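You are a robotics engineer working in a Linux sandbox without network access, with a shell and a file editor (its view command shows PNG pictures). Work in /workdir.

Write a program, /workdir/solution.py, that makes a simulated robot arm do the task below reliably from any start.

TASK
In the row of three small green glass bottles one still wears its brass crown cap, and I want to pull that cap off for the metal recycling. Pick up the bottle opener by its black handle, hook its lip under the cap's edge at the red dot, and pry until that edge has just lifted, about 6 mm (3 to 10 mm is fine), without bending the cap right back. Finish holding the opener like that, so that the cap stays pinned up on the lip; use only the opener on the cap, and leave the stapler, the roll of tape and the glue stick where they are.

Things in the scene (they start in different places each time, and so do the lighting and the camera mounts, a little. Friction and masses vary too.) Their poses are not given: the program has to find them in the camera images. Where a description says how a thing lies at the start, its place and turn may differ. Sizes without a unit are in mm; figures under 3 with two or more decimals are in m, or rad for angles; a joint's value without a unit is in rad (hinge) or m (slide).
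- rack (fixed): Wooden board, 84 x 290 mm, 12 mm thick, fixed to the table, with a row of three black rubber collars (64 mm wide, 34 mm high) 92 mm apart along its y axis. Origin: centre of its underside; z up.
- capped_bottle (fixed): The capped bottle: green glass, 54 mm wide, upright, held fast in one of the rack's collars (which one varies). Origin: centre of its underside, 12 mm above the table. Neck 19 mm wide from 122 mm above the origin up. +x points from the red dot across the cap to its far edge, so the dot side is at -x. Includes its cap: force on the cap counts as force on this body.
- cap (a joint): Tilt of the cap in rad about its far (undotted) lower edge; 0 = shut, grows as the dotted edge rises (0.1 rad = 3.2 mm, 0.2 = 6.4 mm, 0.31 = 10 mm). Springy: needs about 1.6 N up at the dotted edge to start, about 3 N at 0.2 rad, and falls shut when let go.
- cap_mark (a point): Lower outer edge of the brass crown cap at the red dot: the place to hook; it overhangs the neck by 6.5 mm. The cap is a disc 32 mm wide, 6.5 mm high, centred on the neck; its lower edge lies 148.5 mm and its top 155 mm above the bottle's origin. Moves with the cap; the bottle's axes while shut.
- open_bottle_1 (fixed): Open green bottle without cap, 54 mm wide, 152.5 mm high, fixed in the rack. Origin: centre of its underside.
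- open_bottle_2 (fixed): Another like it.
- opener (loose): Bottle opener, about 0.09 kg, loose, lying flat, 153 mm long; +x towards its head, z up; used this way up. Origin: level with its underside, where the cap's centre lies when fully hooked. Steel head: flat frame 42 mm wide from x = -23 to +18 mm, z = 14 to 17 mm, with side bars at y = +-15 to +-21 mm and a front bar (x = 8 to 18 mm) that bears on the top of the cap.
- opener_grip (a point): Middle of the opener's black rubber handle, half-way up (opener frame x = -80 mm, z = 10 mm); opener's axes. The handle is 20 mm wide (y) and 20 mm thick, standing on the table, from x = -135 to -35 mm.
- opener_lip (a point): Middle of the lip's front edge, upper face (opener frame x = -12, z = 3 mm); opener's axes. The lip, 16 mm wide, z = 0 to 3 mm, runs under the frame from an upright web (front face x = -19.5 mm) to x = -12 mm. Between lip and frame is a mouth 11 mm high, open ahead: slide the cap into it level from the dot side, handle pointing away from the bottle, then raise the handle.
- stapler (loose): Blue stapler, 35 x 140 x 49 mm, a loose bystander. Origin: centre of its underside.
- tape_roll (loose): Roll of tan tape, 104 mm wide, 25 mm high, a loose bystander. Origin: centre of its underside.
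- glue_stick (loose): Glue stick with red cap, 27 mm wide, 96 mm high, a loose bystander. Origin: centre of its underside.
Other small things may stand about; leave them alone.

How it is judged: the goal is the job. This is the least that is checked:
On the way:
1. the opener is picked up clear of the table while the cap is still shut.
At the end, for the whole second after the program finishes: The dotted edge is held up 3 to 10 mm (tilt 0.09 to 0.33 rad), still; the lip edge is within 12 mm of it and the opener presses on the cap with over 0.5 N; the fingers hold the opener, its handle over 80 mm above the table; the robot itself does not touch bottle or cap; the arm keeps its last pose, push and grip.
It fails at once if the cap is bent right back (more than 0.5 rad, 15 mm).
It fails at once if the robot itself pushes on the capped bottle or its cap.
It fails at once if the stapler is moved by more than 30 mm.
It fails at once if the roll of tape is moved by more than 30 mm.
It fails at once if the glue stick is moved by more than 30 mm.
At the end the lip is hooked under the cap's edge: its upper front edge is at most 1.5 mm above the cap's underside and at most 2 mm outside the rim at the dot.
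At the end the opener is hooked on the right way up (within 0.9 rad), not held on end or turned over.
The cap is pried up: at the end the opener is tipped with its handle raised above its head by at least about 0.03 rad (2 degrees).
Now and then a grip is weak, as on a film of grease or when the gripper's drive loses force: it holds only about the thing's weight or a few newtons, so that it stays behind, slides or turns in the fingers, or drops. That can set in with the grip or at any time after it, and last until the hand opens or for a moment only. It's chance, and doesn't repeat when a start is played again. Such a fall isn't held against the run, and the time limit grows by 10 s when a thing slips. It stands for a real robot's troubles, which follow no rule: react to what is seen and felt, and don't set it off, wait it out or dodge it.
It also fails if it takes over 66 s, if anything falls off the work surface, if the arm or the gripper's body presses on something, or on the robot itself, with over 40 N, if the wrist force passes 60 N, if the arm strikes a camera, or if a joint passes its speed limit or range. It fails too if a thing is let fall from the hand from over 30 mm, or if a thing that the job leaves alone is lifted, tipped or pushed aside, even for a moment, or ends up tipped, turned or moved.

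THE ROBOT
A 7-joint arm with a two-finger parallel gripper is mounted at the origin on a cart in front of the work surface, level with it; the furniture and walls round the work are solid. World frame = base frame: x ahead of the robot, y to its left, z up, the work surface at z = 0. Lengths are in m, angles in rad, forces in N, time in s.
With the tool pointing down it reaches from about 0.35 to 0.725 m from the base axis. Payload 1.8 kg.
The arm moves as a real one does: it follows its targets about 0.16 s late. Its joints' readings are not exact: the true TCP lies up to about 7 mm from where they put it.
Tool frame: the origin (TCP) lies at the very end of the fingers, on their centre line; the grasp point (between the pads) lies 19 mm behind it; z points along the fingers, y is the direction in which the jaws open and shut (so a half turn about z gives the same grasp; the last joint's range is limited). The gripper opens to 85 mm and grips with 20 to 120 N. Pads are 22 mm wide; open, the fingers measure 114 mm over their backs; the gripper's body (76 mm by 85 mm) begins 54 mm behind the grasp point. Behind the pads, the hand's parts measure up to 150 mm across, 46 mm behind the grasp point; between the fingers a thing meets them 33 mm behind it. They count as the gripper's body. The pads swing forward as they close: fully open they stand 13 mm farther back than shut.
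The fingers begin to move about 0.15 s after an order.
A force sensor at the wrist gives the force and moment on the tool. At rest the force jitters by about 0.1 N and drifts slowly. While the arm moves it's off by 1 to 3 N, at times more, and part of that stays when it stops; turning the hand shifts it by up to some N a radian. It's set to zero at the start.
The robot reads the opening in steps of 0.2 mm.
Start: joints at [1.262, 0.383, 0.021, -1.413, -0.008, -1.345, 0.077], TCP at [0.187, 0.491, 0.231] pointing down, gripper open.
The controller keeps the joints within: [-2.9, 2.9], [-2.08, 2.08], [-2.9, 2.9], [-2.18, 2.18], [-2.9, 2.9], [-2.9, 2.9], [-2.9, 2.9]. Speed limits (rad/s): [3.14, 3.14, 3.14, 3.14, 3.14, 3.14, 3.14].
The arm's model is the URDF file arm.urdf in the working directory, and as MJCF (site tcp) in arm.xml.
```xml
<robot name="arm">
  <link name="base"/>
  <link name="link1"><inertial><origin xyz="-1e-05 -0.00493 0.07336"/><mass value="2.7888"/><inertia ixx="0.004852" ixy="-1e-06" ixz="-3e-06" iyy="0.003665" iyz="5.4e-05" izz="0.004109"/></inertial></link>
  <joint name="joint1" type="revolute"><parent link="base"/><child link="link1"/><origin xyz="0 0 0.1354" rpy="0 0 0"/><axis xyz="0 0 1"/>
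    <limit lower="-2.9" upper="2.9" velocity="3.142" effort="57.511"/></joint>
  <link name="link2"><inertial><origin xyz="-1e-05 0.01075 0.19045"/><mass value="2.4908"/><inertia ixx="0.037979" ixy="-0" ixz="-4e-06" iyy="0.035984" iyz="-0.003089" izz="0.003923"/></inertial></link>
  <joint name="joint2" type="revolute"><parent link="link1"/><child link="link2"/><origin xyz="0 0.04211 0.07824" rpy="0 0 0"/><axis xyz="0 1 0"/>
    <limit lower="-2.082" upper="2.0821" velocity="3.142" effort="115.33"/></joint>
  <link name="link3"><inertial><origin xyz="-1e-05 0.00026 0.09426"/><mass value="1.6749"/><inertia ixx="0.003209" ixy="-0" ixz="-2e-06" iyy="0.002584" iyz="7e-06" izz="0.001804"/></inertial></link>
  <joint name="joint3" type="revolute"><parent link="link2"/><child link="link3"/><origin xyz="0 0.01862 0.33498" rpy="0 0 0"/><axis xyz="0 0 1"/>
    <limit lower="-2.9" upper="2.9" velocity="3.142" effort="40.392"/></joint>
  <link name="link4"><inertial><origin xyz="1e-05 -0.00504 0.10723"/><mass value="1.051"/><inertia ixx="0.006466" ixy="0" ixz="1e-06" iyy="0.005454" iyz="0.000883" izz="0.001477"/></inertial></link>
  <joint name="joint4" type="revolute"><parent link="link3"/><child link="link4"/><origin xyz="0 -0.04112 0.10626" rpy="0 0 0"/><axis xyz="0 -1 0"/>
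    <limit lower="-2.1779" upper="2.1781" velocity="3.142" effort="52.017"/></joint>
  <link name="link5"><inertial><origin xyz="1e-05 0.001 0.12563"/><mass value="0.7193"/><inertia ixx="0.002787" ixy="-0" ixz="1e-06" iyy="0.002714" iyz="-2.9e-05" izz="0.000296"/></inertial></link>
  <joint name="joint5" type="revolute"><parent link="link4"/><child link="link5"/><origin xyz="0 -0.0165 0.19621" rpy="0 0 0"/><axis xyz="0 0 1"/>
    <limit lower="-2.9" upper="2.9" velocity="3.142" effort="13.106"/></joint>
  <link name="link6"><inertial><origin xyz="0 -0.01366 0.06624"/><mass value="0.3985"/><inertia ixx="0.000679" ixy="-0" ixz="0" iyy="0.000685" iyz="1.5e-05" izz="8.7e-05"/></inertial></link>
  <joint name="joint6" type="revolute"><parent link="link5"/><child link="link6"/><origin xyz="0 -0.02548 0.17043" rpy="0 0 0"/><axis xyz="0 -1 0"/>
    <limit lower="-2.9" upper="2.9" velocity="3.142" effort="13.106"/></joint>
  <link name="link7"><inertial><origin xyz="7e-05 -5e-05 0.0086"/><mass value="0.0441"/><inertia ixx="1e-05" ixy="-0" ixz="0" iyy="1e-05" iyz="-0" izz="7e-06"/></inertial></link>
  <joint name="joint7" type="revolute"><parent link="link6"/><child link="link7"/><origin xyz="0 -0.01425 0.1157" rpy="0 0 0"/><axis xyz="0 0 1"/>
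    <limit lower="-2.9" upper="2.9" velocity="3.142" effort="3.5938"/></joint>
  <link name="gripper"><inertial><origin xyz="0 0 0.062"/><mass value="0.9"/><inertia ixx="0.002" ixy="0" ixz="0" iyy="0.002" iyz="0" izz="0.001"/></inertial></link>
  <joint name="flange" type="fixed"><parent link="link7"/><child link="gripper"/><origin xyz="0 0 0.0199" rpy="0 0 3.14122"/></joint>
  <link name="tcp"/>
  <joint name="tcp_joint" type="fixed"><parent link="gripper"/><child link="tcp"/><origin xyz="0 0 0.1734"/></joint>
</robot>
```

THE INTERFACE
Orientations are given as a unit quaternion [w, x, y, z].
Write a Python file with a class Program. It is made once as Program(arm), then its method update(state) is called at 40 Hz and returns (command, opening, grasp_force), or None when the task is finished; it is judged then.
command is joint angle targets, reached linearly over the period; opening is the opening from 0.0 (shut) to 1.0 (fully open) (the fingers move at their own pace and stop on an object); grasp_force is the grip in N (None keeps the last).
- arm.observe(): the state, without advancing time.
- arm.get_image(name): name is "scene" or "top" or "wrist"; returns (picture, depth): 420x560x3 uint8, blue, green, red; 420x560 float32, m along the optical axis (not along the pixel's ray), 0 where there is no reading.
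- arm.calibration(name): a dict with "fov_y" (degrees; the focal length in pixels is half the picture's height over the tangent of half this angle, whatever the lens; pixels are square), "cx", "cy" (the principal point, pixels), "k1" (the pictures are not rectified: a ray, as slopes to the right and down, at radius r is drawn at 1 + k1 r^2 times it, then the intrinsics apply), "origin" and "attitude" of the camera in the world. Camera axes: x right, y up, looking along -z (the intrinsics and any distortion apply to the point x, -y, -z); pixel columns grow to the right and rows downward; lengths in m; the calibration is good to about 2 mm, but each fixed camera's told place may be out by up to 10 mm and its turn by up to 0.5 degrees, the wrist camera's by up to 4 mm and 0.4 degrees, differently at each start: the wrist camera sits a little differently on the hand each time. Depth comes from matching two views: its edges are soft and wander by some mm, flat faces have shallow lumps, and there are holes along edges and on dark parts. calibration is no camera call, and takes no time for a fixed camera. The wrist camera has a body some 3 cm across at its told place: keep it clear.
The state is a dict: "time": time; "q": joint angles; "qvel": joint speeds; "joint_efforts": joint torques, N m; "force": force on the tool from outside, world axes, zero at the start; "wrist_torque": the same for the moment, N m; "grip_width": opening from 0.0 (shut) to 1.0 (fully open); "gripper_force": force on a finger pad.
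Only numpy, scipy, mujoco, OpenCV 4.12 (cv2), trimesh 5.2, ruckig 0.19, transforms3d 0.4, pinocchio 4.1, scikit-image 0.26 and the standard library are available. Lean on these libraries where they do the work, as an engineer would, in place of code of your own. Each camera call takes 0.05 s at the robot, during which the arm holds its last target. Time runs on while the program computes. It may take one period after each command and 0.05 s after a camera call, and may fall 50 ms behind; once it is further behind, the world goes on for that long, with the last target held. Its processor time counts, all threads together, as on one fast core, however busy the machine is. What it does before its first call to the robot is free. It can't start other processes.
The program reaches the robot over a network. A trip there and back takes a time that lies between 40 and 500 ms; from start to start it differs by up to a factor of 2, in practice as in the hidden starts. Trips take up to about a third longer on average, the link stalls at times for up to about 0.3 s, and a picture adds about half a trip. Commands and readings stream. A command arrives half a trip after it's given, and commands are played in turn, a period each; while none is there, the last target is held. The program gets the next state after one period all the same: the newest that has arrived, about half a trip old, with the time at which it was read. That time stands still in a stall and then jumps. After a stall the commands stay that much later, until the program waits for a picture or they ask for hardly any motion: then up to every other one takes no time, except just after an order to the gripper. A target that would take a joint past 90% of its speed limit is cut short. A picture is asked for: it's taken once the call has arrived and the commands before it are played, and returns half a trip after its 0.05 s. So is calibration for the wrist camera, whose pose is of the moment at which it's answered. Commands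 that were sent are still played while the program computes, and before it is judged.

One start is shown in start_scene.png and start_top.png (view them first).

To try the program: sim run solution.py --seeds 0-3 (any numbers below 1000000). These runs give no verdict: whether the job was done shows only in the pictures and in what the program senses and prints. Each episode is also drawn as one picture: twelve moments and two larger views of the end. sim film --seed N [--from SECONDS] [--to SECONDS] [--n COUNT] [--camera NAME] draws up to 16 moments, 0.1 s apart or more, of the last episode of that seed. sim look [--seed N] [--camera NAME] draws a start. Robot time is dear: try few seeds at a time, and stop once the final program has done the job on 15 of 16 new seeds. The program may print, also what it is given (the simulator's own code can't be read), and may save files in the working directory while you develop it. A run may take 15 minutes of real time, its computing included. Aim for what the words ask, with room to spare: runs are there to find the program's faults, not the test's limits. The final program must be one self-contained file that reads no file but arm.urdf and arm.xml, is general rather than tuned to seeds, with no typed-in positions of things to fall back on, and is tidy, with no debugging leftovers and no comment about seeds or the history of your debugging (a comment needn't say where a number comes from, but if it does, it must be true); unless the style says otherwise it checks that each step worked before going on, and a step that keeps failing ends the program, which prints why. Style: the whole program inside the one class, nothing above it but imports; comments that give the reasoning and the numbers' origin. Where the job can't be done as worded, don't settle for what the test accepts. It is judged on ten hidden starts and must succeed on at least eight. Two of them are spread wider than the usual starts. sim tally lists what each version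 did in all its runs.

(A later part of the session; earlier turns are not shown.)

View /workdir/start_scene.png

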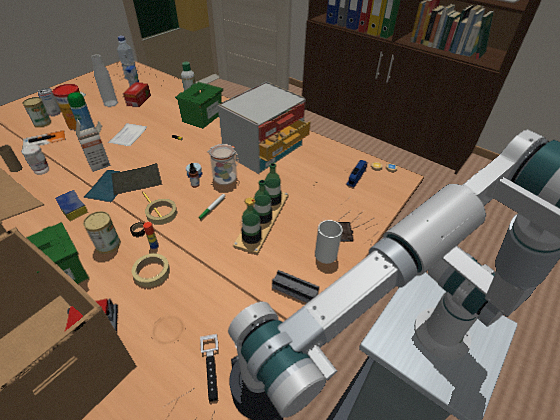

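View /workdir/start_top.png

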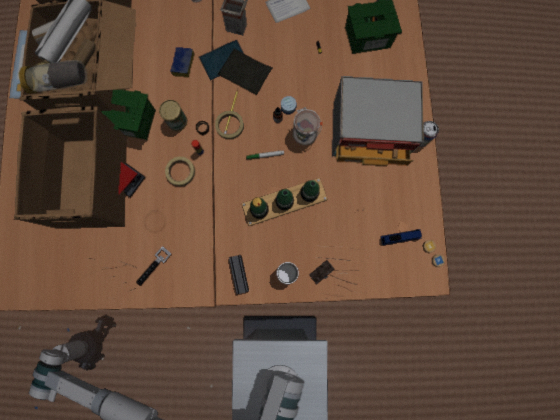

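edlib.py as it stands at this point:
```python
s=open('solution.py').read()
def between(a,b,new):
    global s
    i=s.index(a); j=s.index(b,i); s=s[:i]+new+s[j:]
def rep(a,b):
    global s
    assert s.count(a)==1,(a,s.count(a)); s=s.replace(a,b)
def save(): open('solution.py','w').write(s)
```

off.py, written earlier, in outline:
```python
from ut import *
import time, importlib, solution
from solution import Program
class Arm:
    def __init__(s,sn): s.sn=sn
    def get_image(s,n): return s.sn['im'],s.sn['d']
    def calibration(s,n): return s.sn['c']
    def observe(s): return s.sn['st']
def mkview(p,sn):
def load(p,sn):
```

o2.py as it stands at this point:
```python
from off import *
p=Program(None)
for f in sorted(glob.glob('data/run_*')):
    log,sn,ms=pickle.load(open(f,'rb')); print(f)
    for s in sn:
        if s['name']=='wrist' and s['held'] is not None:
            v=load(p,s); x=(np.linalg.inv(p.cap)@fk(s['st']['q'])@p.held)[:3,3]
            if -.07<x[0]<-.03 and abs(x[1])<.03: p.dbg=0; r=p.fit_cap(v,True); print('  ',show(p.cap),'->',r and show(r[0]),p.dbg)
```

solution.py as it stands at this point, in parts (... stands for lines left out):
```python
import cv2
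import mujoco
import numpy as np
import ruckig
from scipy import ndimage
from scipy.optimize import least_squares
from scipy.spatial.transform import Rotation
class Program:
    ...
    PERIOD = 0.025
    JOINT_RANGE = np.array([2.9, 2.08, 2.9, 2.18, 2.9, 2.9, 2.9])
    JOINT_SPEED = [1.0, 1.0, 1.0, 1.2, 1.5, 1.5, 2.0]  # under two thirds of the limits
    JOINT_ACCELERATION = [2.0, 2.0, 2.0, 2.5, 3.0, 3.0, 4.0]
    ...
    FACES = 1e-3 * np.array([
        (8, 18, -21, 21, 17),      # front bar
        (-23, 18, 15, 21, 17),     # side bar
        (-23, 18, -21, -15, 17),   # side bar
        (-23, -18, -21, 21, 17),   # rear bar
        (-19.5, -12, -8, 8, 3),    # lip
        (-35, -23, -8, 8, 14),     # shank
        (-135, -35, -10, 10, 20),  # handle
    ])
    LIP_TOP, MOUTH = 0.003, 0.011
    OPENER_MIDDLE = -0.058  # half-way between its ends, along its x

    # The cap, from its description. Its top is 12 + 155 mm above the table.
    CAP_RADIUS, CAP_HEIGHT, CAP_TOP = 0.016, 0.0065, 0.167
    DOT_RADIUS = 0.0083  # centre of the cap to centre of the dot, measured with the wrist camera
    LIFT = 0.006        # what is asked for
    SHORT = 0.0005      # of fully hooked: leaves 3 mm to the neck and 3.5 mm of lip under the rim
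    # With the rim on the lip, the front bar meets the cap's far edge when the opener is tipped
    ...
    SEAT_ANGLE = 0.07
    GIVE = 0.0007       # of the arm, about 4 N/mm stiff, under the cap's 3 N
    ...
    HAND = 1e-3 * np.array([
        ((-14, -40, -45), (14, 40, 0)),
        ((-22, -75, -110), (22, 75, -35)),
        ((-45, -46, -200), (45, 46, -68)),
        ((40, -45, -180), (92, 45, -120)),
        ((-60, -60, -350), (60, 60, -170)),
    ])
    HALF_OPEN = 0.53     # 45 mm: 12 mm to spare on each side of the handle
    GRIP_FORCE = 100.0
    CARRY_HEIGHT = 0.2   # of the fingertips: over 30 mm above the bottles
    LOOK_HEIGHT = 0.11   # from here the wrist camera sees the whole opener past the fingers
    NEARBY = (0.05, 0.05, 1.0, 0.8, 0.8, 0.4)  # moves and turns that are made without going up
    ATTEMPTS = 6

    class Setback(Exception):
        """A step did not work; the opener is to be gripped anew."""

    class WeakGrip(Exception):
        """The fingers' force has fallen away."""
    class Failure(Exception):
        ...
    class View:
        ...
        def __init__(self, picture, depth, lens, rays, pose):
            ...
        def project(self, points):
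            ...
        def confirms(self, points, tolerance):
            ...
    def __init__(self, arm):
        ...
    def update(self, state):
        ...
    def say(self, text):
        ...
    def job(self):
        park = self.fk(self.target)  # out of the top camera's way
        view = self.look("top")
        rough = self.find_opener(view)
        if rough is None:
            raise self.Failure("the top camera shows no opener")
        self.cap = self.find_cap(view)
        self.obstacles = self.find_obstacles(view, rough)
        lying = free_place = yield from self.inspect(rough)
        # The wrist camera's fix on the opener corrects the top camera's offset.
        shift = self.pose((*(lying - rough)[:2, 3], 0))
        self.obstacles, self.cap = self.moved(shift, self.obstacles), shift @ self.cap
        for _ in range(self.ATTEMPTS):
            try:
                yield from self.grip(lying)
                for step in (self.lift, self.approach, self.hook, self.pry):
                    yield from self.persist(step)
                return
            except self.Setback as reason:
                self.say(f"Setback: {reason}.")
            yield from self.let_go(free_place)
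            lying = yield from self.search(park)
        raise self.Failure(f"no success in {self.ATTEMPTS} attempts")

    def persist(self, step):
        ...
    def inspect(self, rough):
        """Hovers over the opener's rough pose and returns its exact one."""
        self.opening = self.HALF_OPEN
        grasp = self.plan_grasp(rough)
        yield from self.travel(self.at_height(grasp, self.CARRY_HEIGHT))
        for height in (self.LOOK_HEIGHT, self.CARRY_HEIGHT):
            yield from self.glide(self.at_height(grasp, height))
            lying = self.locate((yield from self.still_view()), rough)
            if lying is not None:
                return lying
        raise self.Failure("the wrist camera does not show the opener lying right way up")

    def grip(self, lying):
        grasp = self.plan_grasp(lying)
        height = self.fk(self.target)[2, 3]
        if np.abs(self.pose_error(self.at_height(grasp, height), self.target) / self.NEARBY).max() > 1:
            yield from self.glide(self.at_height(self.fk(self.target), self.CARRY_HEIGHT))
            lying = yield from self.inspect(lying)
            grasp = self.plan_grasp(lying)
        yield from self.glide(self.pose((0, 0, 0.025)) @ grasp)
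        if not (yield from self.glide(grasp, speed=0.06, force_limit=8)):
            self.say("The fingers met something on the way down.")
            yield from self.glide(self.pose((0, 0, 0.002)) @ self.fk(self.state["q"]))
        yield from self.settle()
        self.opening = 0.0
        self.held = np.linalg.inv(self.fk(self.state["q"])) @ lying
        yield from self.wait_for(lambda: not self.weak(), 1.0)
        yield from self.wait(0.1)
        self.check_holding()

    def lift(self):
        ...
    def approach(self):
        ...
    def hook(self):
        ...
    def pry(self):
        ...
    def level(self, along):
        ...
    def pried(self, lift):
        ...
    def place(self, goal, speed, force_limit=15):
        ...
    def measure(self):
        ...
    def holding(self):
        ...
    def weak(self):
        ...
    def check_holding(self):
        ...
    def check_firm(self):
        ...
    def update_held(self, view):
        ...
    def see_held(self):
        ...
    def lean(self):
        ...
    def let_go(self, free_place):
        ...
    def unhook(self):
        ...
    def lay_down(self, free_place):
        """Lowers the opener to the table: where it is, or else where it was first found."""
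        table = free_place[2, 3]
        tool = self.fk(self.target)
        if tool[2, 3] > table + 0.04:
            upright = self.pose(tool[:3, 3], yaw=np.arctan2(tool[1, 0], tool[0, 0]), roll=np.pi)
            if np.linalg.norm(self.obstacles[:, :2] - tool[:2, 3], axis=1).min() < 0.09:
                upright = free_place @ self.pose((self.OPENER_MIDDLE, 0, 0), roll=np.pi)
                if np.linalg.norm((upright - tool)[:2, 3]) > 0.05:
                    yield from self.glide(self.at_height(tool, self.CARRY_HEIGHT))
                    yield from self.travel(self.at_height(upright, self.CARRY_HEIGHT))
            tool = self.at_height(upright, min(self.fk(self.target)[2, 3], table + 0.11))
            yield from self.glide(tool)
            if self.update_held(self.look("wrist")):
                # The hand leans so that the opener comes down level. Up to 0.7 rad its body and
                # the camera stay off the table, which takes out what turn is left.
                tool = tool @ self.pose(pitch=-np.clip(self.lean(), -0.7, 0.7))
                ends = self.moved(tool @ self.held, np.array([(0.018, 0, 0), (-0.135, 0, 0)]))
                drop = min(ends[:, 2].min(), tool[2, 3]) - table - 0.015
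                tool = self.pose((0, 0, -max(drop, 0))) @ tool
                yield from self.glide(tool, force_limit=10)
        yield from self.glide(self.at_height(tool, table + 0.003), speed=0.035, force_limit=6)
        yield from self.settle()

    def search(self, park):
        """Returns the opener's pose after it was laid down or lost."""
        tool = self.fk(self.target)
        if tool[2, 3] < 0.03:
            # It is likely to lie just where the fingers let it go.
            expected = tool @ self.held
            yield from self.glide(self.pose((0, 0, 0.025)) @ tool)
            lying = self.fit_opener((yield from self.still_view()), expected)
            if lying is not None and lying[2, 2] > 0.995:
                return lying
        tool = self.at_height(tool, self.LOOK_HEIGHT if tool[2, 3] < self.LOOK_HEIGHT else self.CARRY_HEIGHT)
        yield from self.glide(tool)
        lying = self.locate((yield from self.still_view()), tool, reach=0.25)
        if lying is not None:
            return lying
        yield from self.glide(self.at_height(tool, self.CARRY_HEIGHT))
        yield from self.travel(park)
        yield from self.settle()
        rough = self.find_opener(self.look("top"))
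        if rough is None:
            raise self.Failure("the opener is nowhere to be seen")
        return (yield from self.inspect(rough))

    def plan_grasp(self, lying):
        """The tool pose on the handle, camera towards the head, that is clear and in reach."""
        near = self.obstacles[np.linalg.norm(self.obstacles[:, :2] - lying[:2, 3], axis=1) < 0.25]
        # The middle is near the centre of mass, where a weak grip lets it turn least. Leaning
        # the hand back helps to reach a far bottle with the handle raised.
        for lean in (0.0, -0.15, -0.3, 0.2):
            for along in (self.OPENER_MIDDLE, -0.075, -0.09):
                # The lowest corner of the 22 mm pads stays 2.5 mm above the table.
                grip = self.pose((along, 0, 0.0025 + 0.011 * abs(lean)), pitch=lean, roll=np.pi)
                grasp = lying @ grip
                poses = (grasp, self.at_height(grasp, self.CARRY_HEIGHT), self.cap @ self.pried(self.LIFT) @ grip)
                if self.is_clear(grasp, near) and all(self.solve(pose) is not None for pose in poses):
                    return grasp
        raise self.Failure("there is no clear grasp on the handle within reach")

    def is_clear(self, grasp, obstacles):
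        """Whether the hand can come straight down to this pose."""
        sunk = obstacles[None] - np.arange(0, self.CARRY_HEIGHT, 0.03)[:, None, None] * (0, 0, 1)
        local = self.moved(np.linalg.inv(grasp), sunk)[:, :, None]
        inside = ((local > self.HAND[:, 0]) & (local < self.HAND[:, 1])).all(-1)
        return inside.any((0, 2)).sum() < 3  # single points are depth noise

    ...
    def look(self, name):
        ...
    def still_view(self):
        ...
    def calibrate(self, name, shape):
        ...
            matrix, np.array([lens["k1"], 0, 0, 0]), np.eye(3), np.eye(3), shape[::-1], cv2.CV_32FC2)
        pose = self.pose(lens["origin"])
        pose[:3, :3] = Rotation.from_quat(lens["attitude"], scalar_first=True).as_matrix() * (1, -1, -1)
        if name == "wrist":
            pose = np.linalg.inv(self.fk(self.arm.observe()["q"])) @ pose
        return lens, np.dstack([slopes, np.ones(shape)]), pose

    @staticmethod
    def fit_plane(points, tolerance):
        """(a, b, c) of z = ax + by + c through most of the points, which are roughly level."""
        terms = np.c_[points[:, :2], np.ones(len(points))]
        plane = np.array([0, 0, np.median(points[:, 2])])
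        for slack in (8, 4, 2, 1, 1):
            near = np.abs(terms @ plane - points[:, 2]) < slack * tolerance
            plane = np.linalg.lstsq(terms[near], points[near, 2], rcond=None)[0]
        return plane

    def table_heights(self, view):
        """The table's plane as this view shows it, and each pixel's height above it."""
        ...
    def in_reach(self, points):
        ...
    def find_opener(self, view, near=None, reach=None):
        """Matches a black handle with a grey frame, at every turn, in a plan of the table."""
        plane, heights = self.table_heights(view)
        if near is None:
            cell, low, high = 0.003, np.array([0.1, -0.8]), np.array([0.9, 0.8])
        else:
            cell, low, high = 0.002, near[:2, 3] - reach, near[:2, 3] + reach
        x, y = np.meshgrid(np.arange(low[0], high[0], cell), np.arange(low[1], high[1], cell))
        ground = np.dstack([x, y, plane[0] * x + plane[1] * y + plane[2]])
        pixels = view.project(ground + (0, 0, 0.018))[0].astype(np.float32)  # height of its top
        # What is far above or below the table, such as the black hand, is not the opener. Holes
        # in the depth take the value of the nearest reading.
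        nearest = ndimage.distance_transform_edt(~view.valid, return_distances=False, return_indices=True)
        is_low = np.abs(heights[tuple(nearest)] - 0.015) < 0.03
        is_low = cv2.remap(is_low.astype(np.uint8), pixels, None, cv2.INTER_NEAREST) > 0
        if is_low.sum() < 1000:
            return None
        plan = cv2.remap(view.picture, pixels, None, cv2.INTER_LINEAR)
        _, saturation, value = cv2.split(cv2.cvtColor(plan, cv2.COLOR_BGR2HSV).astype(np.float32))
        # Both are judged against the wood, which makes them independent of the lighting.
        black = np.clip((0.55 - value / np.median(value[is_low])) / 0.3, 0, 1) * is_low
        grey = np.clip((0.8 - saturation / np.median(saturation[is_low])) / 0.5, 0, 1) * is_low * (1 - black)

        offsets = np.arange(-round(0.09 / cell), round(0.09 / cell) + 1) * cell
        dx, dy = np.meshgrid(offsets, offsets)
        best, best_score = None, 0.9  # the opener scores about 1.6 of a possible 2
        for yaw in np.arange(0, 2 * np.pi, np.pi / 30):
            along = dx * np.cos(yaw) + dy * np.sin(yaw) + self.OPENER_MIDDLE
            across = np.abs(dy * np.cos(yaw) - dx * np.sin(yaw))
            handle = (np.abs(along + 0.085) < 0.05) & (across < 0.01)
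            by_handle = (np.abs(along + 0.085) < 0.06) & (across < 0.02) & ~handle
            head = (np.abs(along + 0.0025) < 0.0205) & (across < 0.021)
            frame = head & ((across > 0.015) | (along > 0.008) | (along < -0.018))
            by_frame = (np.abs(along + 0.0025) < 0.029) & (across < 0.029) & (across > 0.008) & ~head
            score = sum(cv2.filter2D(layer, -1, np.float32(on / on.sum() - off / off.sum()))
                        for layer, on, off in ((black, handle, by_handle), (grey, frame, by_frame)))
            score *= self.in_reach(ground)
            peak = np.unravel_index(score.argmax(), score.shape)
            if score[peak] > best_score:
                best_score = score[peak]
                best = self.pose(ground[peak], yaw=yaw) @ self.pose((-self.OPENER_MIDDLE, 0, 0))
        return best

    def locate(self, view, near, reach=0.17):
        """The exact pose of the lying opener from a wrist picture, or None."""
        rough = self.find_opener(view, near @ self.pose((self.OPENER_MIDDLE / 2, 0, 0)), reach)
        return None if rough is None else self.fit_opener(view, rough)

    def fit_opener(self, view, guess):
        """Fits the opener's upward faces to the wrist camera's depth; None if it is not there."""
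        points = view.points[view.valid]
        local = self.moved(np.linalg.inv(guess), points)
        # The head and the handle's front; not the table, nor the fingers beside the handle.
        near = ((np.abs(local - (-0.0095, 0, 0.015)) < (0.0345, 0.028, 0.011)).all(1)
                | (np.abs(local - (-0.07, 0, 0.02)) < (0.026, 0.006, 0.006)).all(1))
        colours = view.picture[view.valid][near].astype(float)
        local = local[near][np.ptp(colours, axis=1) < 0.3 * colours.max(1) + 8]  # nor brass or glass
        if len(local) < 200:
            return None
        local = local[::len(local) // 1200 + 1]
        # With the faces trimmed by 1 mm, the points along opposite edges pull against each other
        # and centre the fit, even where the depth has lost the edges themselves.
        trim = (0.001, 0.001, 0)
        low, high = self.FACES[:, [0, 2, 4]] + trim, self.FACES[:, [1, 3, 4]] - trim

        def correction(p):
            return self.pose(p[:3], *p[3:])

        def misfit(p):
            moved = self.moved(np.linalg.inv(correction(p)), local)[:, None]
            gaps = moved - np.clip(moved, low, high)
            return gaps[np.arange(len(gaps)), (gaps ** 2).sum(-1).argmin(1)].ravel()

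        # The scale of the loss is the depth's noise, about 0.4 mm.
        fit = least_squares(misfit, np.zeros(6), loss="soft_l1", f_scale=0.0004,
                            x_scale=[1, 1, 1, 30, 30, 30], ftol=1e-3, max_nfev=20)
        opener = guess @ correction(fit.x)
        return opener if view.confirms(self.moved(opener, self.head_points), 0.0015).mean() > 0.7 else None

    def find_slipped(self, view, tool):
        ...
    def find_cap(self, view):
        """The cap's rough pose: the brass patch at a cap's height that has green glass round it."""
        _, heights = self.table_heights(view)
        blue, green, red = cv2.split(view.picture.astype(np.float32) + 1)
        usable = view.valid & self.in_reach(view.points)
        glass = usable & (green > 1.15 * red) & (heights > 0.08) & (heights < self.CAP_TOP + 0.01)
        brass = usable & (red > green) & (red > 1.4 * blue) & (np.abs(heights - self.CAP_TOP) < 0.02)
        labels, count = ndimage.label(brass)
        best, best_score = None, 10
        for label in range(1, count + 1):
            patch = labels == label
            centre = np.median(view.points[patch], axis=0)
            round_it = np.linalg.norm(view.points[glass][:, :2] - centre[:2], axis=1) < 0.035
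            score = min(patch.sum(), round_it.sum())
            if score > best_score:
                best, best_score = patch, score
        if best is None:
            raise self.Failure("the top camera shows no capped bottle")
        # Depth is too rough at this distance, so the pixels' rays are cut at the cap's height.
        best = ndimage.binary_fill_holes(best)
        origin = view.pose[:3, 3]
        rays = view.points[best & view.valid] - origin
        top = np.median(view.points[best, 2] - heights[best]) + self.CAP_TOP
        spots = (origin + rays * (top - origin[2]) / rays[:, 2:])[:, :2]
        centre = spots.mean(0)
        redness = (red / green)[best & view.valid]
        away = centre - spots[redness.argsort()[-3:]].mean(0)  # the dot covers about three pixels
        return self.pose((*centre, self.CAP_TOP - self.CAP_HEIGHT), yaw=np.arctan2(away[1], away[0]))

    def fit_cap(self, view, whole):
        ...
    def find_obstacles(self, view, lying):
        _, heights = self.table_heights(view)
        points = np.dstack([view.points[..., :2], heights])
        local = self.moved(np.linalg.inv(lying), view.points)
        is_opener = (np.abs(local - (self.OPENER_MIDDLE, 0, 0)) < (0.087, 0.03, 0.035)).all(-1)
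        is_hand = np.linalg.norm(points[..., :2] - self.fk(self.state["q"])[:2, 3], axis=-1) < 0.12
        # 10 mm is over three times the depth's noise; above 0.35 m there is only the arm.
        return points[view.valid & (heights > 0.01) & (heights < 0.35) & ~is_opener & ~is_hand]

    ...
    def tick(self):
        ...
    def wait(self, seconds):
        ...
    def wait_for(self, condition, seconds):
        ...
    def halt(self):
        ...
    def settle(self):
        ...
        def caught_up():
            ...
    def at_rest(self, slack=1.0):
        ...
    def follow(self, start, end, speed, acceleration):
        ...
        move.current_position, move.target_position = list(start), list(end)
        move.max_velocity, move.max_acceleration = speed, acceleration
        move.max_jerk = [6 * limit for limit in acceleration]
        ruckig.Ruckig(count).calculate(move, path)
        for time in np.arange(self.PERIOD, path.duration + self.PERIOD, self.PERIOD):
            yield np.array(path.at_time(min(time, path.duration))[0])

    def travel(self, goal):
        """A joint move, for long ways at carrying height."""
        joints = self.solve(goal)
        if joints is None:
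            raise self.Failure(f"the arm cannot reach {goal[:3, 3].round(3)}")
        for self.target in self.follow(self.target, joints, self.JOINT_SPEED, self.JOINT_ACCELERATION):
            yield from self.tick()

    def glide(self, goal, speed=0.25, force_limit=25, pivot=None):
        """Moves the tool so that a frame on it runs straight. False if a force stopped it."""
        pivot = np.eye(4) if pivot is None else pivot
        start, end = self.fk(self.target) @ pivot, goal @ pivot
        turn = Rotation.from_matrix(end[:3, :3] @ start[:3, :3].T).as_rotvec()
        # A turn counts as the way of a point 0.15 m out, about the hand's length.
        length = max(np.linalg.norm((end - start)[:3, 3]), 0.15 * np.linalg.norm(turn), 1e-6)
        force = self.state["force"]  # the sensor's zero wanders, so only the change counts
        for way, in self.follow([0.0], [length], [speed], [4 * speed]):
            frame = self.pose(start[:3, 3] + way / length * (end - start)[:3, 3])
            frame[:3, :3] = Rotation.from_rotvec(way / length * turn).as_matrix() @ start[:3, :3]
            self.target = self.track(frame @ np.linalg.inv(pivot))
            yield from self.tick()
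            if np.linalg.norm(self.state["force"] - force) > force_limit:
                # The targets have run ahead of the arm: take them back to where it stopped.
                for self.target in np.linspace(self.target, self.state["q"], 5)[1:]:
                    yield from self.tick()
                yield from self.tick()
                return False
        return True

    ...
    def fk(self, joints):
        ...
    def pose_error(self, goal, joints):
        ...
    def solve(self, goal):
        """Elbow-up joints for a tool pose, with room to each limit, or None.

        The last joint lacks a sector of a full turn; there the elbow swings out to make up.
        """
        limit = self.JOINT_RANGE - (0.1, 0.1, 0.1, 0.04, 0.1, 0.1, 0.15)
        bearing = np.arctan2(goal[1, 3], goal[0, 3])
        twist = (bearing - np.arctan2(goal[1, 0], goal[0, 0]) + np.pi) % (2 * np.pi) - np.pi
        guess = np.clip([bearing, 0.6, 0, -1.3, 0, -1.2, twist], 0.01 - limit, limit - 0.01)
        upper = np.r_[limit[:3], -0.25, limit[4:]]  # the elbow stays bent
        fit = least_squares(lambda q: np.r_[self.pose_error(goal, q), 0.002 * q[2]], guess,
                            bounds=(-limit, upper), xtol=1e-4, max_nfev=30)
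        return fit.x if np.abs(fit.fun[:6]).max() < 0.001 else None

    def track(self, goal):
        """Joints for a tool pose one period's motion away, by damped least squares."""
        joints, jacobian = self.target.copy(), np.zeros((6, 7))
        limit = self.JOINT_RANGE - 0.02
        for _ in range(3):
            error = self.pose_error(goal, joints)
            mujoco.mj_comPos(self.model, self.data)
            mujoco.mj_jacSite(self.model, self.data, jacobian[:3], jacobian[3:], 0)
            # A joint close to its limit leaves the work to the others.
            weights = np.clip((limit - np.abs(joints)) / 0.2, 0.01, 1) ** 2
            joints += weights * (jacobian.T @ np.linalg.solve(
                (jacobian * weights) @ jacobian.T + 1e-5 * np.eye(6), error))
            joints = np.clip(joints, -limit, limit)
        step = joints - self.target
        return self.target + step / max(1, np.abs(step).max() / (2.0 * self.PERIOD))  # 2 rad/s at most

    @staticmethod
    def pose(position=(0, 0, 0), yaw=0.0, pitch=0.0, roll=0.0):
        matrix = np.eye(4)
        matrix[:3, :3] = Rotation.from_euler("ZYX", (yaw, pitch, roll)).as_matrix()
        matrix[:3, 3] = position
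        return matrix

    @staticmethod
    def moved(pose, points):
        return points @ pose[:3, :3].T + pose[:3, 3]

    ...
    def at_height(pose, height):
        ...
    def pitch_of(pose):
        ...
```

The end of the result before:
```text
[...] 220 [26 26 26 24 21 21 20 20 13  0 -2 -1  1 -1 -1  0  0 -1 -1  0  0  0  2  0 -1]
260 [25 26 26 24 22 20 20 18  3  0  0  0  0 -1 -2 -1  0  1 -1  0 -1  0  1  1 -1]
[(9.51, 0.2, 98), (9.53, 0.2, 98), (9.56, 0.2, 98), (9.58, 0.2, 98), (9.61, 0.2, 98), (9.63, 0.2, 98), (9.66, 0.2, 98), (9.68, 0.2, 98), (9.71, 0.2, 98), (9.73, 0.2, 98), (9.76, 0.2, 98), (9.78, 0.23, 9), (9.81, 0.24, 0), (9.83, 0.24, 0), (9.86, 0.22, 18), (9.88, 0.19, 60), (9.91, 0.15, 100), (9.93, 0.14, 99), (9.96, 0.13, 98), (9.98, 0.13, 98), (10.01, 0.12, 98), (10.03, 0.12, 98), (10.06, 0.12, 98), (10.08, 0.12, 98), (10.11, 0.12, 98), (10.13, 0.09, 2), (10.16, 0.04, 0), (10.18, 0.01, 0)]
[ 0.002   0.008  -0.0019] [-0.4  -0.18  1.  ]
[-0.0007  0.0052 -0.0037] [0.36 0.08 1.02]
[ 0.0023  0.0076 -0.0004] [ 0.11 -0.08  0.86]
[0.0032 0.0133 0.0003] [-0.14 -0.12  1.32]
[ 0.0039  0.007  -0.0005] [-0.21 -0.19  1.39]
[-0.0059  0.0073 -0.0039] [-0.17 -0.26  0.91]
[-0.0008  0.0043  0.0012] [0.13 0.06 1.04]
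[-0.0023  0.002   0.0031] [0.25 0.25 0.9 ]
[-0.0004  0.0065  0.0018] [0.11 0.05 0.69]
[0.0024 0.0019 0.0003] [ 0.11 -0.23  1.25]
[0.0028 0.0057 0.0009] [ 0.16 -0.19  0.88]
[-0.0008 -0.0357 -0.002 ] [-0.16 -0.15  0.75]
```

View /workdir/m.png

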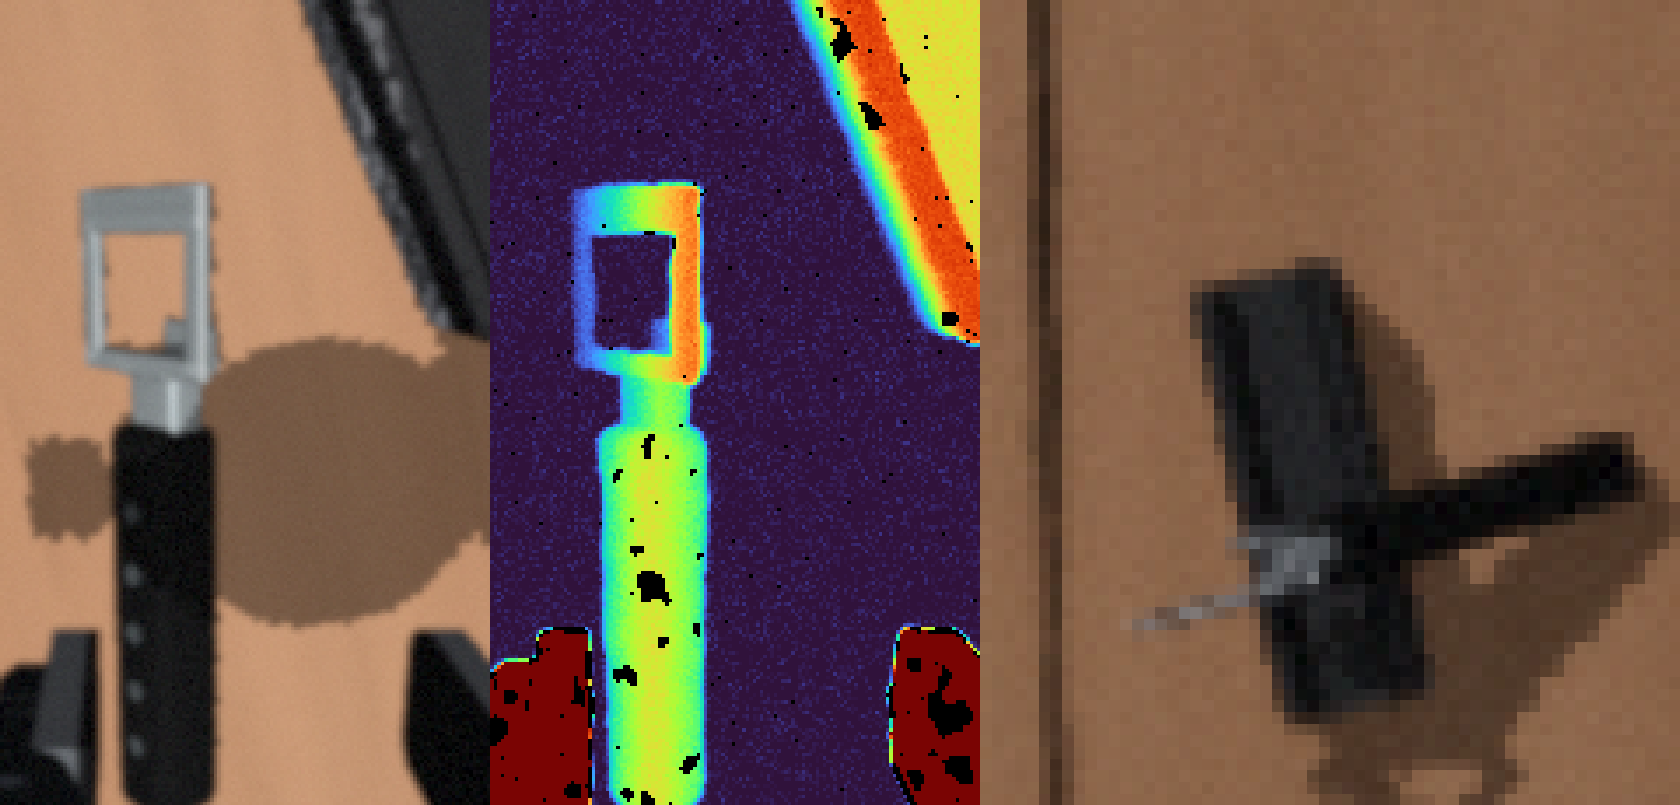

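```bash
cd /workdir; cat > drop.py <<'E'
import mujoco, numpy as np, collections
from scipy.spatial.transform import Rotation as Rot
def box(x0,x1,y0,y1,z0,z1,m): return f'<geom type="box" mass="{m}" pos="{(x0+x1)/2e3} {(y0+y1)/2e3} {(z0+z1)/2e3}" size="{(x1-x0)/2e3} {(y1-y0)/2e3} {(z1-z0)/2e3}"/>'
op=box(8,18,-21,21,14,17,.005)+box(-23,8,15,21,14,17,.003)+box(-23,8,-21,-15,14,17,.003)+box(-23,-18,-15,15,14,17,.002)+box(-19.5,-12,-8,8,0,3,.002)+box(-23,-19.5,-8,8,0,14,.004)+box(-35,-23,-8,8,4,14,.008)+box(-135,-35,-10,10,0,20,.063)
b=''.join(f'<geom type="cylinder" size=".032 .017" pos="0 {y} .029"/><geom type="cylinder" size=".027 .045" pos="0 {y} .057"/><geom type="sphere" size=".027" pos="0 {y} .105"/><geom type="cylinder" size=".0095 .02" pos="0 {y} .144"/>' for y in(-.092,0,.092))
rng=np.random.default_rng(0)
for sr in (.004,.01):
  m=mujoco.MjModel.from_xml_string(f'<mujoco><option timestep=".001" cone="elliptic"/><default><geom solref="{sr} 1" friction=".6"/></default><worldbody><geom type="plane" size="2 2 1"/><geom type="box" size=".042 .145 .006" pos="0 0 .006"/>{b}<geom type="cylinder" size=".016 .00325" pos="0 0 .16375"/><body><freejoint/>{op}</body></worldbody></mujoco>'); d=mujoco.MjData(m)
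  for name,x,z,v in (('carry.2 still',-.4,.2,0),('carry.2 fast',-.4,.2,.5),('carry.04 fast',-.4,.04,.4),('look',-.047,.197,0),('front',-.038,.155,0),('over',-.009,.155,0),('hooked',-.001,.155,0)):
    C=collections.Counter(); X=[]
    for i in range(60):
        mujoco.mj_resetData(m,d); d.qpos[:3]=[x+rng.normal()*5e-4,rng.normal()*.002,z]; d.qpos[3:]=Rot.from_rotvec(rng.normal(size=3)*.01).as_quat(scalar_first=True)
        a=rng.uniform(0,6.28); d.qvel[:2]=v*np.array([np.cos(a),np.sin(a)]); d.qvel[3:]=rng.normal(size=3)*[1.5,1,.2]
        mujoco.mj_step(m,d,1500); R=d.xmat[1].reshape(3,3); r=abs(np.degrees(np.arctan2(R[2,1],R[2,2])))
        k='leaning' if abs(R[2,0])>.25 else 'up' if r<20 else '52' if r<70 else '90' if r<120 else 'down'; C[k]+=1; X.append(d.xipos[1][0])
    print(sr,name,dict(C),np.percentile(X,[10,50,90]).round(3))
E
python drop.py
```

```text
0.004 carry.2 still {'up': 58, '52': 1, '90': 1} [-0.466 -0.464 -0.461]
0.004 carry.2 fast {'down': 9, 'up': 50, '52': 1} [-0.554 -0.459 -0.375]
0.004 carry.04 fast {'up': 59, '52': 1} [-0.496 -0.453 -0.429]
0.004 look {'up': 59, '90': 1} [-0.124 -0.119 -0.109]
0.004 front {'up': 51, 'leaning': 8, '90': 1} [-0.107 -0.106 -0.102]
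0.004 over {'down': 58, 'up': 1, 'leaning': 1} [-0.148 -0.142 -0.138]
0.004 hooked {'up': 17, 'down': 43} [-0.148 -0.141 -0.13 ]
0.01 carry.2 still {'up': 60} [-0.464 -0.463 -0.46 ]
0.01 carry.2 fast {'up': 59, '52': 1} [-0.563 -0.45  -0.37 ]
0.01 carry.04 fast {'up': 60} [-0.498 -0.479 -0.432]
0.01 look {'up': 60} [-0.12  -0.118 -0.114]
0.01 front {'up': 59, '52': 1} [-0.109 -0.107 -0.106]
0.01 over {'down': 56, 'leaning': 4} [-0.149 -0.145 -0.139]
0.01 hooked {'down': 52, 'up': 8} [-0.149 -0.144 -0.138]
```

```bash
cd /workdir; python - <<'E'
from edlib import *
rep('''    OPENER_MIDDLE = -0.058  # half-way between its ends, along its x
''','''    BALANCE = -0.064    # x of its centre of mass, from the wrist's moment on lifting it
''')
s2=None
import edlib
edlib.s=edlib.s.replace('OPENER_MIDDLE','BALANCE')
rep('''        height = self.fk(self.target)[2, 3]
        if np.abs(self.pose_error(self.at_height(grasp, height), self.target) / self.NEARBY).max() > 1:
''','''        if not self.is_over(grasp):
''')
rep('''    NEARBY = (0.05, 0.05, 1.0, 0.8, 0.8, 0.4)  # moves and turns that are made without going up
''','')
rep('''    def is_clear(self''','''    def is_over(self, goal):
        """Whether the hand is so nearly above a pose that it need not go up to get there."""
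        error = self.pose_error(goal, self.target)
        return np.hypot(error[0], error[1]) < 0.04 and abs(error[5]) < 0.4

    def is_clear(self''')
between('''            if np.linalg.norm(self.obstacles[:, :2] - tool''','''            tool = self.at_height(upright, min''','''            room = np.linalg.norm(self.obstacles[:, :2] - tool[:2, 3], axis=1).min()
            if room < 0.1 or self.solve(self.at_height(upright, table)) is None:
                upright = free_place @ self.pose((self.BALANCE, 0, 0), roll=np.pi)
                if not self.is_over(upright):
                    yield from self.glide(self.at_height(tool, self.CARRY_HEIGHT))
                    yield from self.travel(self.at_height(upright, self.CARRY_HEIGHT))
''')
rep('''upright = self.pose(tool[:3, 3], yaw=np.arctan2(tool[1, 0], tool[0, 0]), roll=np.pi)''','''upright = self.pose(tool[:3, 3], yaw=self.yaw_of(tool), roll=np.pi)''')
rep('''(bearing - np.arctan2(goal[1, 0], goal[0, 0]) + np.pi)''','''(bearing - self.yaw_of(goal) + np.pi)''')
rep('''    @staticmethod
    def pitch_of''','''    @staticmethod
    def yaw_of(pose):
        return np.arctan2(pose[1, 0], pose[0, 0])

    @staticmethod
    def pitch_of''')
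rep('''    def search(self, park):''','''    def search(self, park, table):''')
rep('''self.search(park)''','''self.search(park, table=free_place[2, 3])''')
between('''        if tool[2, 3] < 0.03:
            # It is likely''','''        tool = self.at_height(tool, self.LOOK_HEIGHT if''','''        if tool[2, 3] < table + 0.03:
            # It is likely to lie just where the fingers let it go.
            expected = self.pose((*(tool @ self.held)[:2, 3], table), yaw=self.yaw_of(tool))
            yield from self.glide(self.at_height(tool, table + 0.035))
            lying = self.fit_opener((yield from self.still_view()), expected)
            if lying is not None:
                return lying
''')
between('''    def locate(self''','''    def fit_opener''','''    def locate(self, view, near, reach):
        """The exact pose of the opener, lying right way up, from a wrist picture; or None."""
        rough = self.find_opener(view, near, reach)
        if rough is None:
            return None
        # It lies flat, or after a fall with one end on something low such as the rack's board.
        for end, pitch in ((0.0, 0.0), (-0.135, -0.1), (0.0, 0.1)):
            guess = rough @ self.pose((end, 0, 0), pitch=pitch) @ self.pose((-end, 0, 0))
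            lying = self.fit_opener(view, guess)
            if lying is not None:
                return lying
        return None

''')
rep('''self.locate((yield from self.still_view()), rough)''','''self.locate((yield from self.still_view()), grasp, reach=0.13)''')
rep('''        # The middle is near the centre of mass, where a weak grip lets it turn least. Leaning
        # the hand back helps to reach a far bottle with the handle raised.''','''        # Held at its centre of mass it turns least in a weak grip. Leaning the hand back helps
        # to reach a far bottle with the handle raised.''')
rep('(self.BALANCE, -0.075, -0.09)','(self.BALANCE, -0.05, -0.08, -0.095)')
rep('''is_opener = (np.abs(local - (self.BALANCE, 0, 0)) < (0.087, 0.03, 0.035)).all(-1)''','''is_opener = (np.abs(local - (-0.058, 0, 0)) < (0.087, 0.03, 0.035)).all(-1)  # with 10 mm to spare''')
save()
E
cat > o4.py <<'E'
from off import *
import re
src=open('solution.py').read()
src=src.replace("            if score[peak] > best_score:","            self.sc.append((score[peak],ground[peak][:2],yaw,score,ground))\n            if score[peak] > best_score:").replace("            if score > best_score:\n                best, best_score = patch","            self.cs.append(int(score))\n            if score > best_score:\n                best, best_score = patch")
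ns={}; exec(src,ns); p=ns['Program'](None)
for f in sorted(glob.glob('data/run_*')):
    log,sn,ms=pickle.load(open(f,'rb')); v=load(p,sn[0]); p.sc=[]; p.cs=[]; o=p.find_opener(v); cap=p.cap=p.find_cap(v)
    b=max(p.sc,key=lambda x:x[0]); second=max((x[3]*(np.linalg.norm(x[4][...,:2]-b[1],axis=-1)>.1)).max() for x in p.sc); flip=max(x[0] for x in p.sc if np.cos(x[2]-b[2])<0)
    ob=p.find_obstacles(v,o); g=o@p.pose((p.BALANCE,0,0)); dist=np.sort(np.linalg.norm(ob[:,:2]-g[:2,3],axis=1))[[0,2]]
    last=sn[-1]['cap']
    print(f'{b[0]:.2f} 2nd {second:.2f} flip {flip:.2f}',sorted(p.cs)[-2:],'grip',g[:2,3].round(2),round(np.degrees(p.yaw_of(g))),'obst',dist.round(3),'cap',cap[:2,3].round(3),'err',((sn[3]['cap']-last)[:2,3]*1e3).round(),round(np.degrees(p.yaw_of(cap))),round(np.degrees(p.yaw_of(last))))
E
OMP_NUM_THREADS=1 python o4.py
cat > o5.py <<'E'
from off import *
p=Program(None); p.obstacles=np.array([[2.,2,0]]); rng=np.random.default_rng(0)
def run(g):
    w=0
    while True:
        b=p.target.copy()
        try: next(g)
        except StopIteration: return w
        w=max(w,abs(p.target-b).max()*40); p.state=dict(q=p.target.copy(),force=np.zeros(3)); Z.append(p.fk(p.target)[2,3])
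for i in range(70):
    p.target=np.array([1.262,0.383,0.021,-1.413,-0.008,-1.345,0.077]); p.state=dict(q=p.target.copy(),force=np.zeros(3)); Z=[]
    xy=rng.uniform([.33,.2],[.64,.45]); yaw=np.arctan2(xy[1],xy[0])+np.pi+rng.normal()*.3 if i%2 else rng.uniform(-3.14,3.14)
    L=p.pose((*xy,0),yaw=yaw)@p.pose((.064,0,0)); c=[rng.choice([.38,.5,.68,.73]),rng.uniform(-.3,.2)]; cy=rng.uniform(-.9,.9); p.cap=p.pose((*c,.16),yaw=cy)
    try: g=p.plan_grasp(L)
    except Exception as e: print('FAIL',xy,np.hypot(*xy),yaw,c,np.hypot(*c),cy); continue
    p.held=np.linalg.inv(g)@L; H=np.linalg.inv(p.held); E=[];W=[]
    try:
      for kind,T in [('t',p.at_height(g,.2)),('g',g),('g',p.at_height(g,.2)),('t',p.at_height(p.cap@p.pose((-.05-.07*abs(p.lean()),0,0))@H,.2)),('g',p.cap@p.level(-.038)@H),('g',p.cap@p.level(0)@H),('g',p.cap@p.pried(.006)@H)]:
        Z=[]; W.append(run(p.travel(T) if kind=='t' else p.glide(T))); E.append(abs(p.pose_error(T,p.target)).max())
        if kind=='t' and min(Z)<.19: print('low',min(Z))
    except Exception as e: print('EXC',e); continue
    if max(E)>1e-3 or max(W[1:3])>1.5 or abs(p.lean())>.01: print(xy.round(2),round(yaw,2),np.round(c,2),round(cy,2),'lean',round(p.lean(),2),np.round(E,4),np.round(W,1))
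E
OMP_NUM_THREADS=1 python o5.py
```

```text
1.65 2nd 0.81 flip 0.88 [0, 54] grip [0.5 0.3] -48 obst [0.117 0.135] cap [ 0.608 -0.227] err [1. 8.] -6 2
1.59 2nd 0.80 flip 0.82 [0, 66] grip [0.58 0.36] -48 obst [0.095 0.097] cap [0.586 0.019] err [1. 3.] -9 -4
1.70 2nd 0.85 flip 0.85 [1, 58] grip [0.46 0.34] 174 obst [0.079 0.116] cap [0.485 0.143] err [ 8. -2.] 33 24
1.56 2nd 0.83 flip 0.83 [0, 62] grip [0.44 0.4 ] -108 obst [0.033 0.079] cap [ 0.632 -0.057] err [3. 9.] -8 -4
1.45 2nd 0.79 flip 0.79 [0, 62] grip [0.44 0.36] 174 obst [0.069 0.117] cap [0.548 0.093] err [5. 4.] 3 13
1.58 2nd 0.85 flip 0.85 [0, 60] grip [0.5  0.36] -60 obst [0.091 0.105] cap [ 0.578 -0.006] err [-2.  2.] 0 5
1.62 2nd 0.81 flip 0.88 [0, 55] grip [0.54 0.33] -84 obst [0.118 0.12 ] cap [0.691 0.029] err [3. 5.] -4 -1
1.55 2nd 0.87 flip 0.87 [0, 48] grip [0.46 0.42] -90 obst [0.095 0.107] cap [ 0.574 -0.037] err [-4.  4.] 1 -8
1.59 2nd 0.81 flip 0.82 [1, 47] grip [0.49 0.36] 162 obst [0.071 0.093] cap [0.581 0.154] err [3. 1.] -14 -3
1.72 2nd 0.86 flip 0.86 [0, 54] grip [0.42 0.43] -138 obst [0.08  0.152] cap [ 0.563 -0.122] err [-3.  7.] 6 -5
1.53 2nd 0.82 flip 0.82 [0, 60] grip [0.43 0.38] 150 obst [0.068 0.177] cap [ 0.628 -0.03 ] err [ 6. -5.] -30 -14
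1.65 2nd 0.82 flip 0.87 [0, 55] grip [0.43 0.45] -114 obst [0.067 0.136] cap [ 0.408 -0.218] err [0. 0.] -39 -39
1.63 2nd 0.80 flip 0.81 [0, 47] grip [0.39 0.42] -108 obst [0.107 0.125] cap [0.638 0.077] err [-0.  2.] -16 -18
1.62 2nd 0.82 flip 0.82 [0, 58] grip [0.39 0.37] -36 obst [0.051 0.166] cap [0.617 0.048] err [-2.  2.] 4 10
[0.33 0.41] -2.93 [ 0.73 -0.21] 0.65 lean -0.0 [0.     0.     0.     0.     0.     0.     0.0058] [2.  0.6 0.6 1.  0.3 0.4 2. ]
[0.54 0.36] 0.72 [0.73 0.2 ] 0.87 lean -0.0 [0.     0.     0.     0.     0.     0.     0.0055] [1.  0.6 0.6 0.8 0.3 0.5 2. ]
low 0.18012236485523817
low 0.18795940163112795
low 0.17354312568824443
[0.42 0.3 ] 2.0 [0.73 0.18] -0.24 lean 0.0 [0.     0.     0.     0.     0.     0.     0.0015] [2.  0.6 0.6 2.  0.3 0.6 2. ]
low 0.17997622785405232
low 0.189692909811534
[0.62 0.39] 2.27 [ 0.73 -0.23] 0.31 lean 0.0 [0.     0.     0.     0.     0.     0.     0.0021] [2.  0.7 0.7 1.  0.3 0.5 2. ]
[0.51 0.25] 0.16 [ 0.73 -0.26] 0.87 lean -0.15 [0.     0.     0.     0.     0.     0.     0.0056] [1.  0.6 0.6 1.4 0.4 0.2 2. ]
low 0.16602912311239912
[0.57 0.43] 3.79 [ 0.73 -0.26] -0.77 lean -0.15 [0.0002 0.     0.     0.     0.     0.     0.    ] [1.9 0.7 0.7 2.  0.2 0.6 2. ]
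[0.51 0.25] 1.94 [0.73 0.19] -0.57 lean -0.0 [0.    0.    0.    0.    0.    0.    0.001] [2.  0.6 0.6 2.  0.3 0.5 2. ]
low 0.18754051012297693
low 0.18673765736236692
```

```bash
cd /workdir; python - <<'E'
from edlib import *
between('''    def travel(self, goal):''','''    def glide(self''','''    def travel(self, goal):
        """A joint move for long ways, kept from sagging so that it stays above the bottles."""
        start, end = self.target, self.solve(goal)
        if end is None:
            raise self.Failure(f"the arm cannot reach {goal[:3, 3].round(3)}")
        heights = self.fk(start)[2, 3], goal[2, 3]
        for joints in self.follow(start, end, self.JOINT_SPEED, self.JOINT_ACCELERATION):
            share = np.abs(joints - start).sum() / max(np.abs(end - start).sum(), 1e-6)
            self.aim(self.at_height(self.fk(joints), np.interp(share, (0, 1), heights)), joints)
            yield from self.tick()

''')
rep("self.target = self.track(frame @ np.linalg.inv(pivot))","self.aim(frame @ np.linalg.inv(pivot), self.target)")
between('''    def track(self''','''    @staticmethod
    def pose(''','''    def aim(self, goal, joints):
        """Sets the targets for a tool pose, by damped least squares from joints close to it."""
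        jacobian = np.zeros((6, 7))
        limit = self.JOINT_RANGE - 0.02
        for _ in range(3):
            error = self.pose_error(goal, joints)
            mujoco.mj_comPos(self.model, self.data)
            mujoco.mj_jacSite(self.model, self.data, jacobian[:3], jacobian[3:], 0)
            # A joint close to its limit leaves the work to the others.
            weights = np.clip((limit - np.abs(joints)) / 0.2, 0.01, 1) ** 2
            change = weights * (jacobian.T @ np.linalg.solve(
                (jacobian * weights) @ jacobian.T + 1e-5 * np.eye(6), error))
            joints = np.clip(joints + change, -limit, limit)
        step = joints - self.target
        self.target = self.target + step / max(1, np.abs(step).max() / (2.2 * self.PERIOD))  # 2.2 rad/s at most

''')
rep("upper = np.r_[limit[:3], -0.25, limit[4:]]  # the elbow stays bent","upper = np.r_[limit[:3], -0.45, limit[4:]]  # the elbow stays bent, short of full stretch")
rep("best, best_score = None, 0.9  # the opener scores about 1.6 of a possible 2","best, best_score = None, 1.0  # of a possible 2, the opener scores about 1.6 and clutter 0.85")
rep('''        return points[view.valid & (heights > 0.01) & (heights < 0.35) & ~is_opener & ~is_hand]''','''        stands = view.valid & (heights > 0.01) & (heights < 0.35) & ~is_opener & ~is_hand
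        labels, _ = ndimage.label(stands, np.ones((3, 3)))
        return points[stands & (np.bincount(labels.ravel())[labels] > 3)]  # smaller specks are noise''')
rep("return inside.any((0, 2)).sum() < 3  # single points are depth noise","return inside.any((0, 2)).sum() < 3  # the depth's edges wander, so one or two may stray in")
save()
s=open('o5.py').read()
s=s.replace("Z.append(p.fk(p.target)[2,3])","Z.append(p.moved(p.fk(p.target),np.array([[.082,.02,.003],[.082,-.02,.003],[-.07,0,.003]]))[:,2].min())").replace("min(Z)<.19: print('low',min(Z))","min(Z)<.188 and p.lean()>-.01: print('low',min(Z))").replace("range(70)","range(120)")
open('o5.py','w').write(s)
E
OMP_NUM_THREADS=1 python o5.py
```

```text
low 0.17976635856619108
[0.42 0.3 ] 2.0 [0.73 0.18] -0.24 lean 0.0 [0.     0.     0.     0.     0.     0.     0.0011] [2.  0.6 0.6 2.  0.3 0.6 2.2]
low 0.1830880609227719
[0.62 0.39] 2.27 [ 0.73 -0.23] 0.31 lean 0.0 [0.0001 0.     0.     0.     0.     0.     0.0021] [2.  0.7 0.7 1.  0.3 0.5 2.2]
low 0.1862140921106214
[0.51 0.25] 0.16 [ 0.73 -0.26] 0.87 lean -0.15 [0.     0.     0.     0.0001 0.     0.     0.    ] [1.  0.6 0.6 1.3 0.4 0.2 1.4]
low 0.1844882626874197
[0.57 0.43] 3.79 [ 0.73 -0.26] -0.77 lean -0.15 [0.0002 0.     0.     0.     0.     0.     0.    ] [1.9 0.7 0.7 2.  0.2 0.6 2.2]
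low 0.18552257435697259
[0.51 0.25] 1.94 [0.73 0.19] -0.57 lean -0.0 [0.     0.     0.     0.     0.     0.     0.0016] [2.  0.6 0.6 2.  0.3 0.5 2.2]
low 0.18332711322879064
low 0.1766340301842868
low 0.1849720811491796
[0.34 0.25] 3.74 [0.38 0.09] 0.19 lean 0.0 [0.0001 0.     0.     0.0002 0.     0.     0.    ] [1.4 2.2 2.2 1.4 0.5 0.7 1.1]
[0.38 0.41] 2.44 [ 0.73 -0.3 ] -0.37 lean -0.15 [0. 0. 0. 0. 0. 0. 0.] [2.  0.6 0.6 1.3 0.2 0.6 2.2]
```

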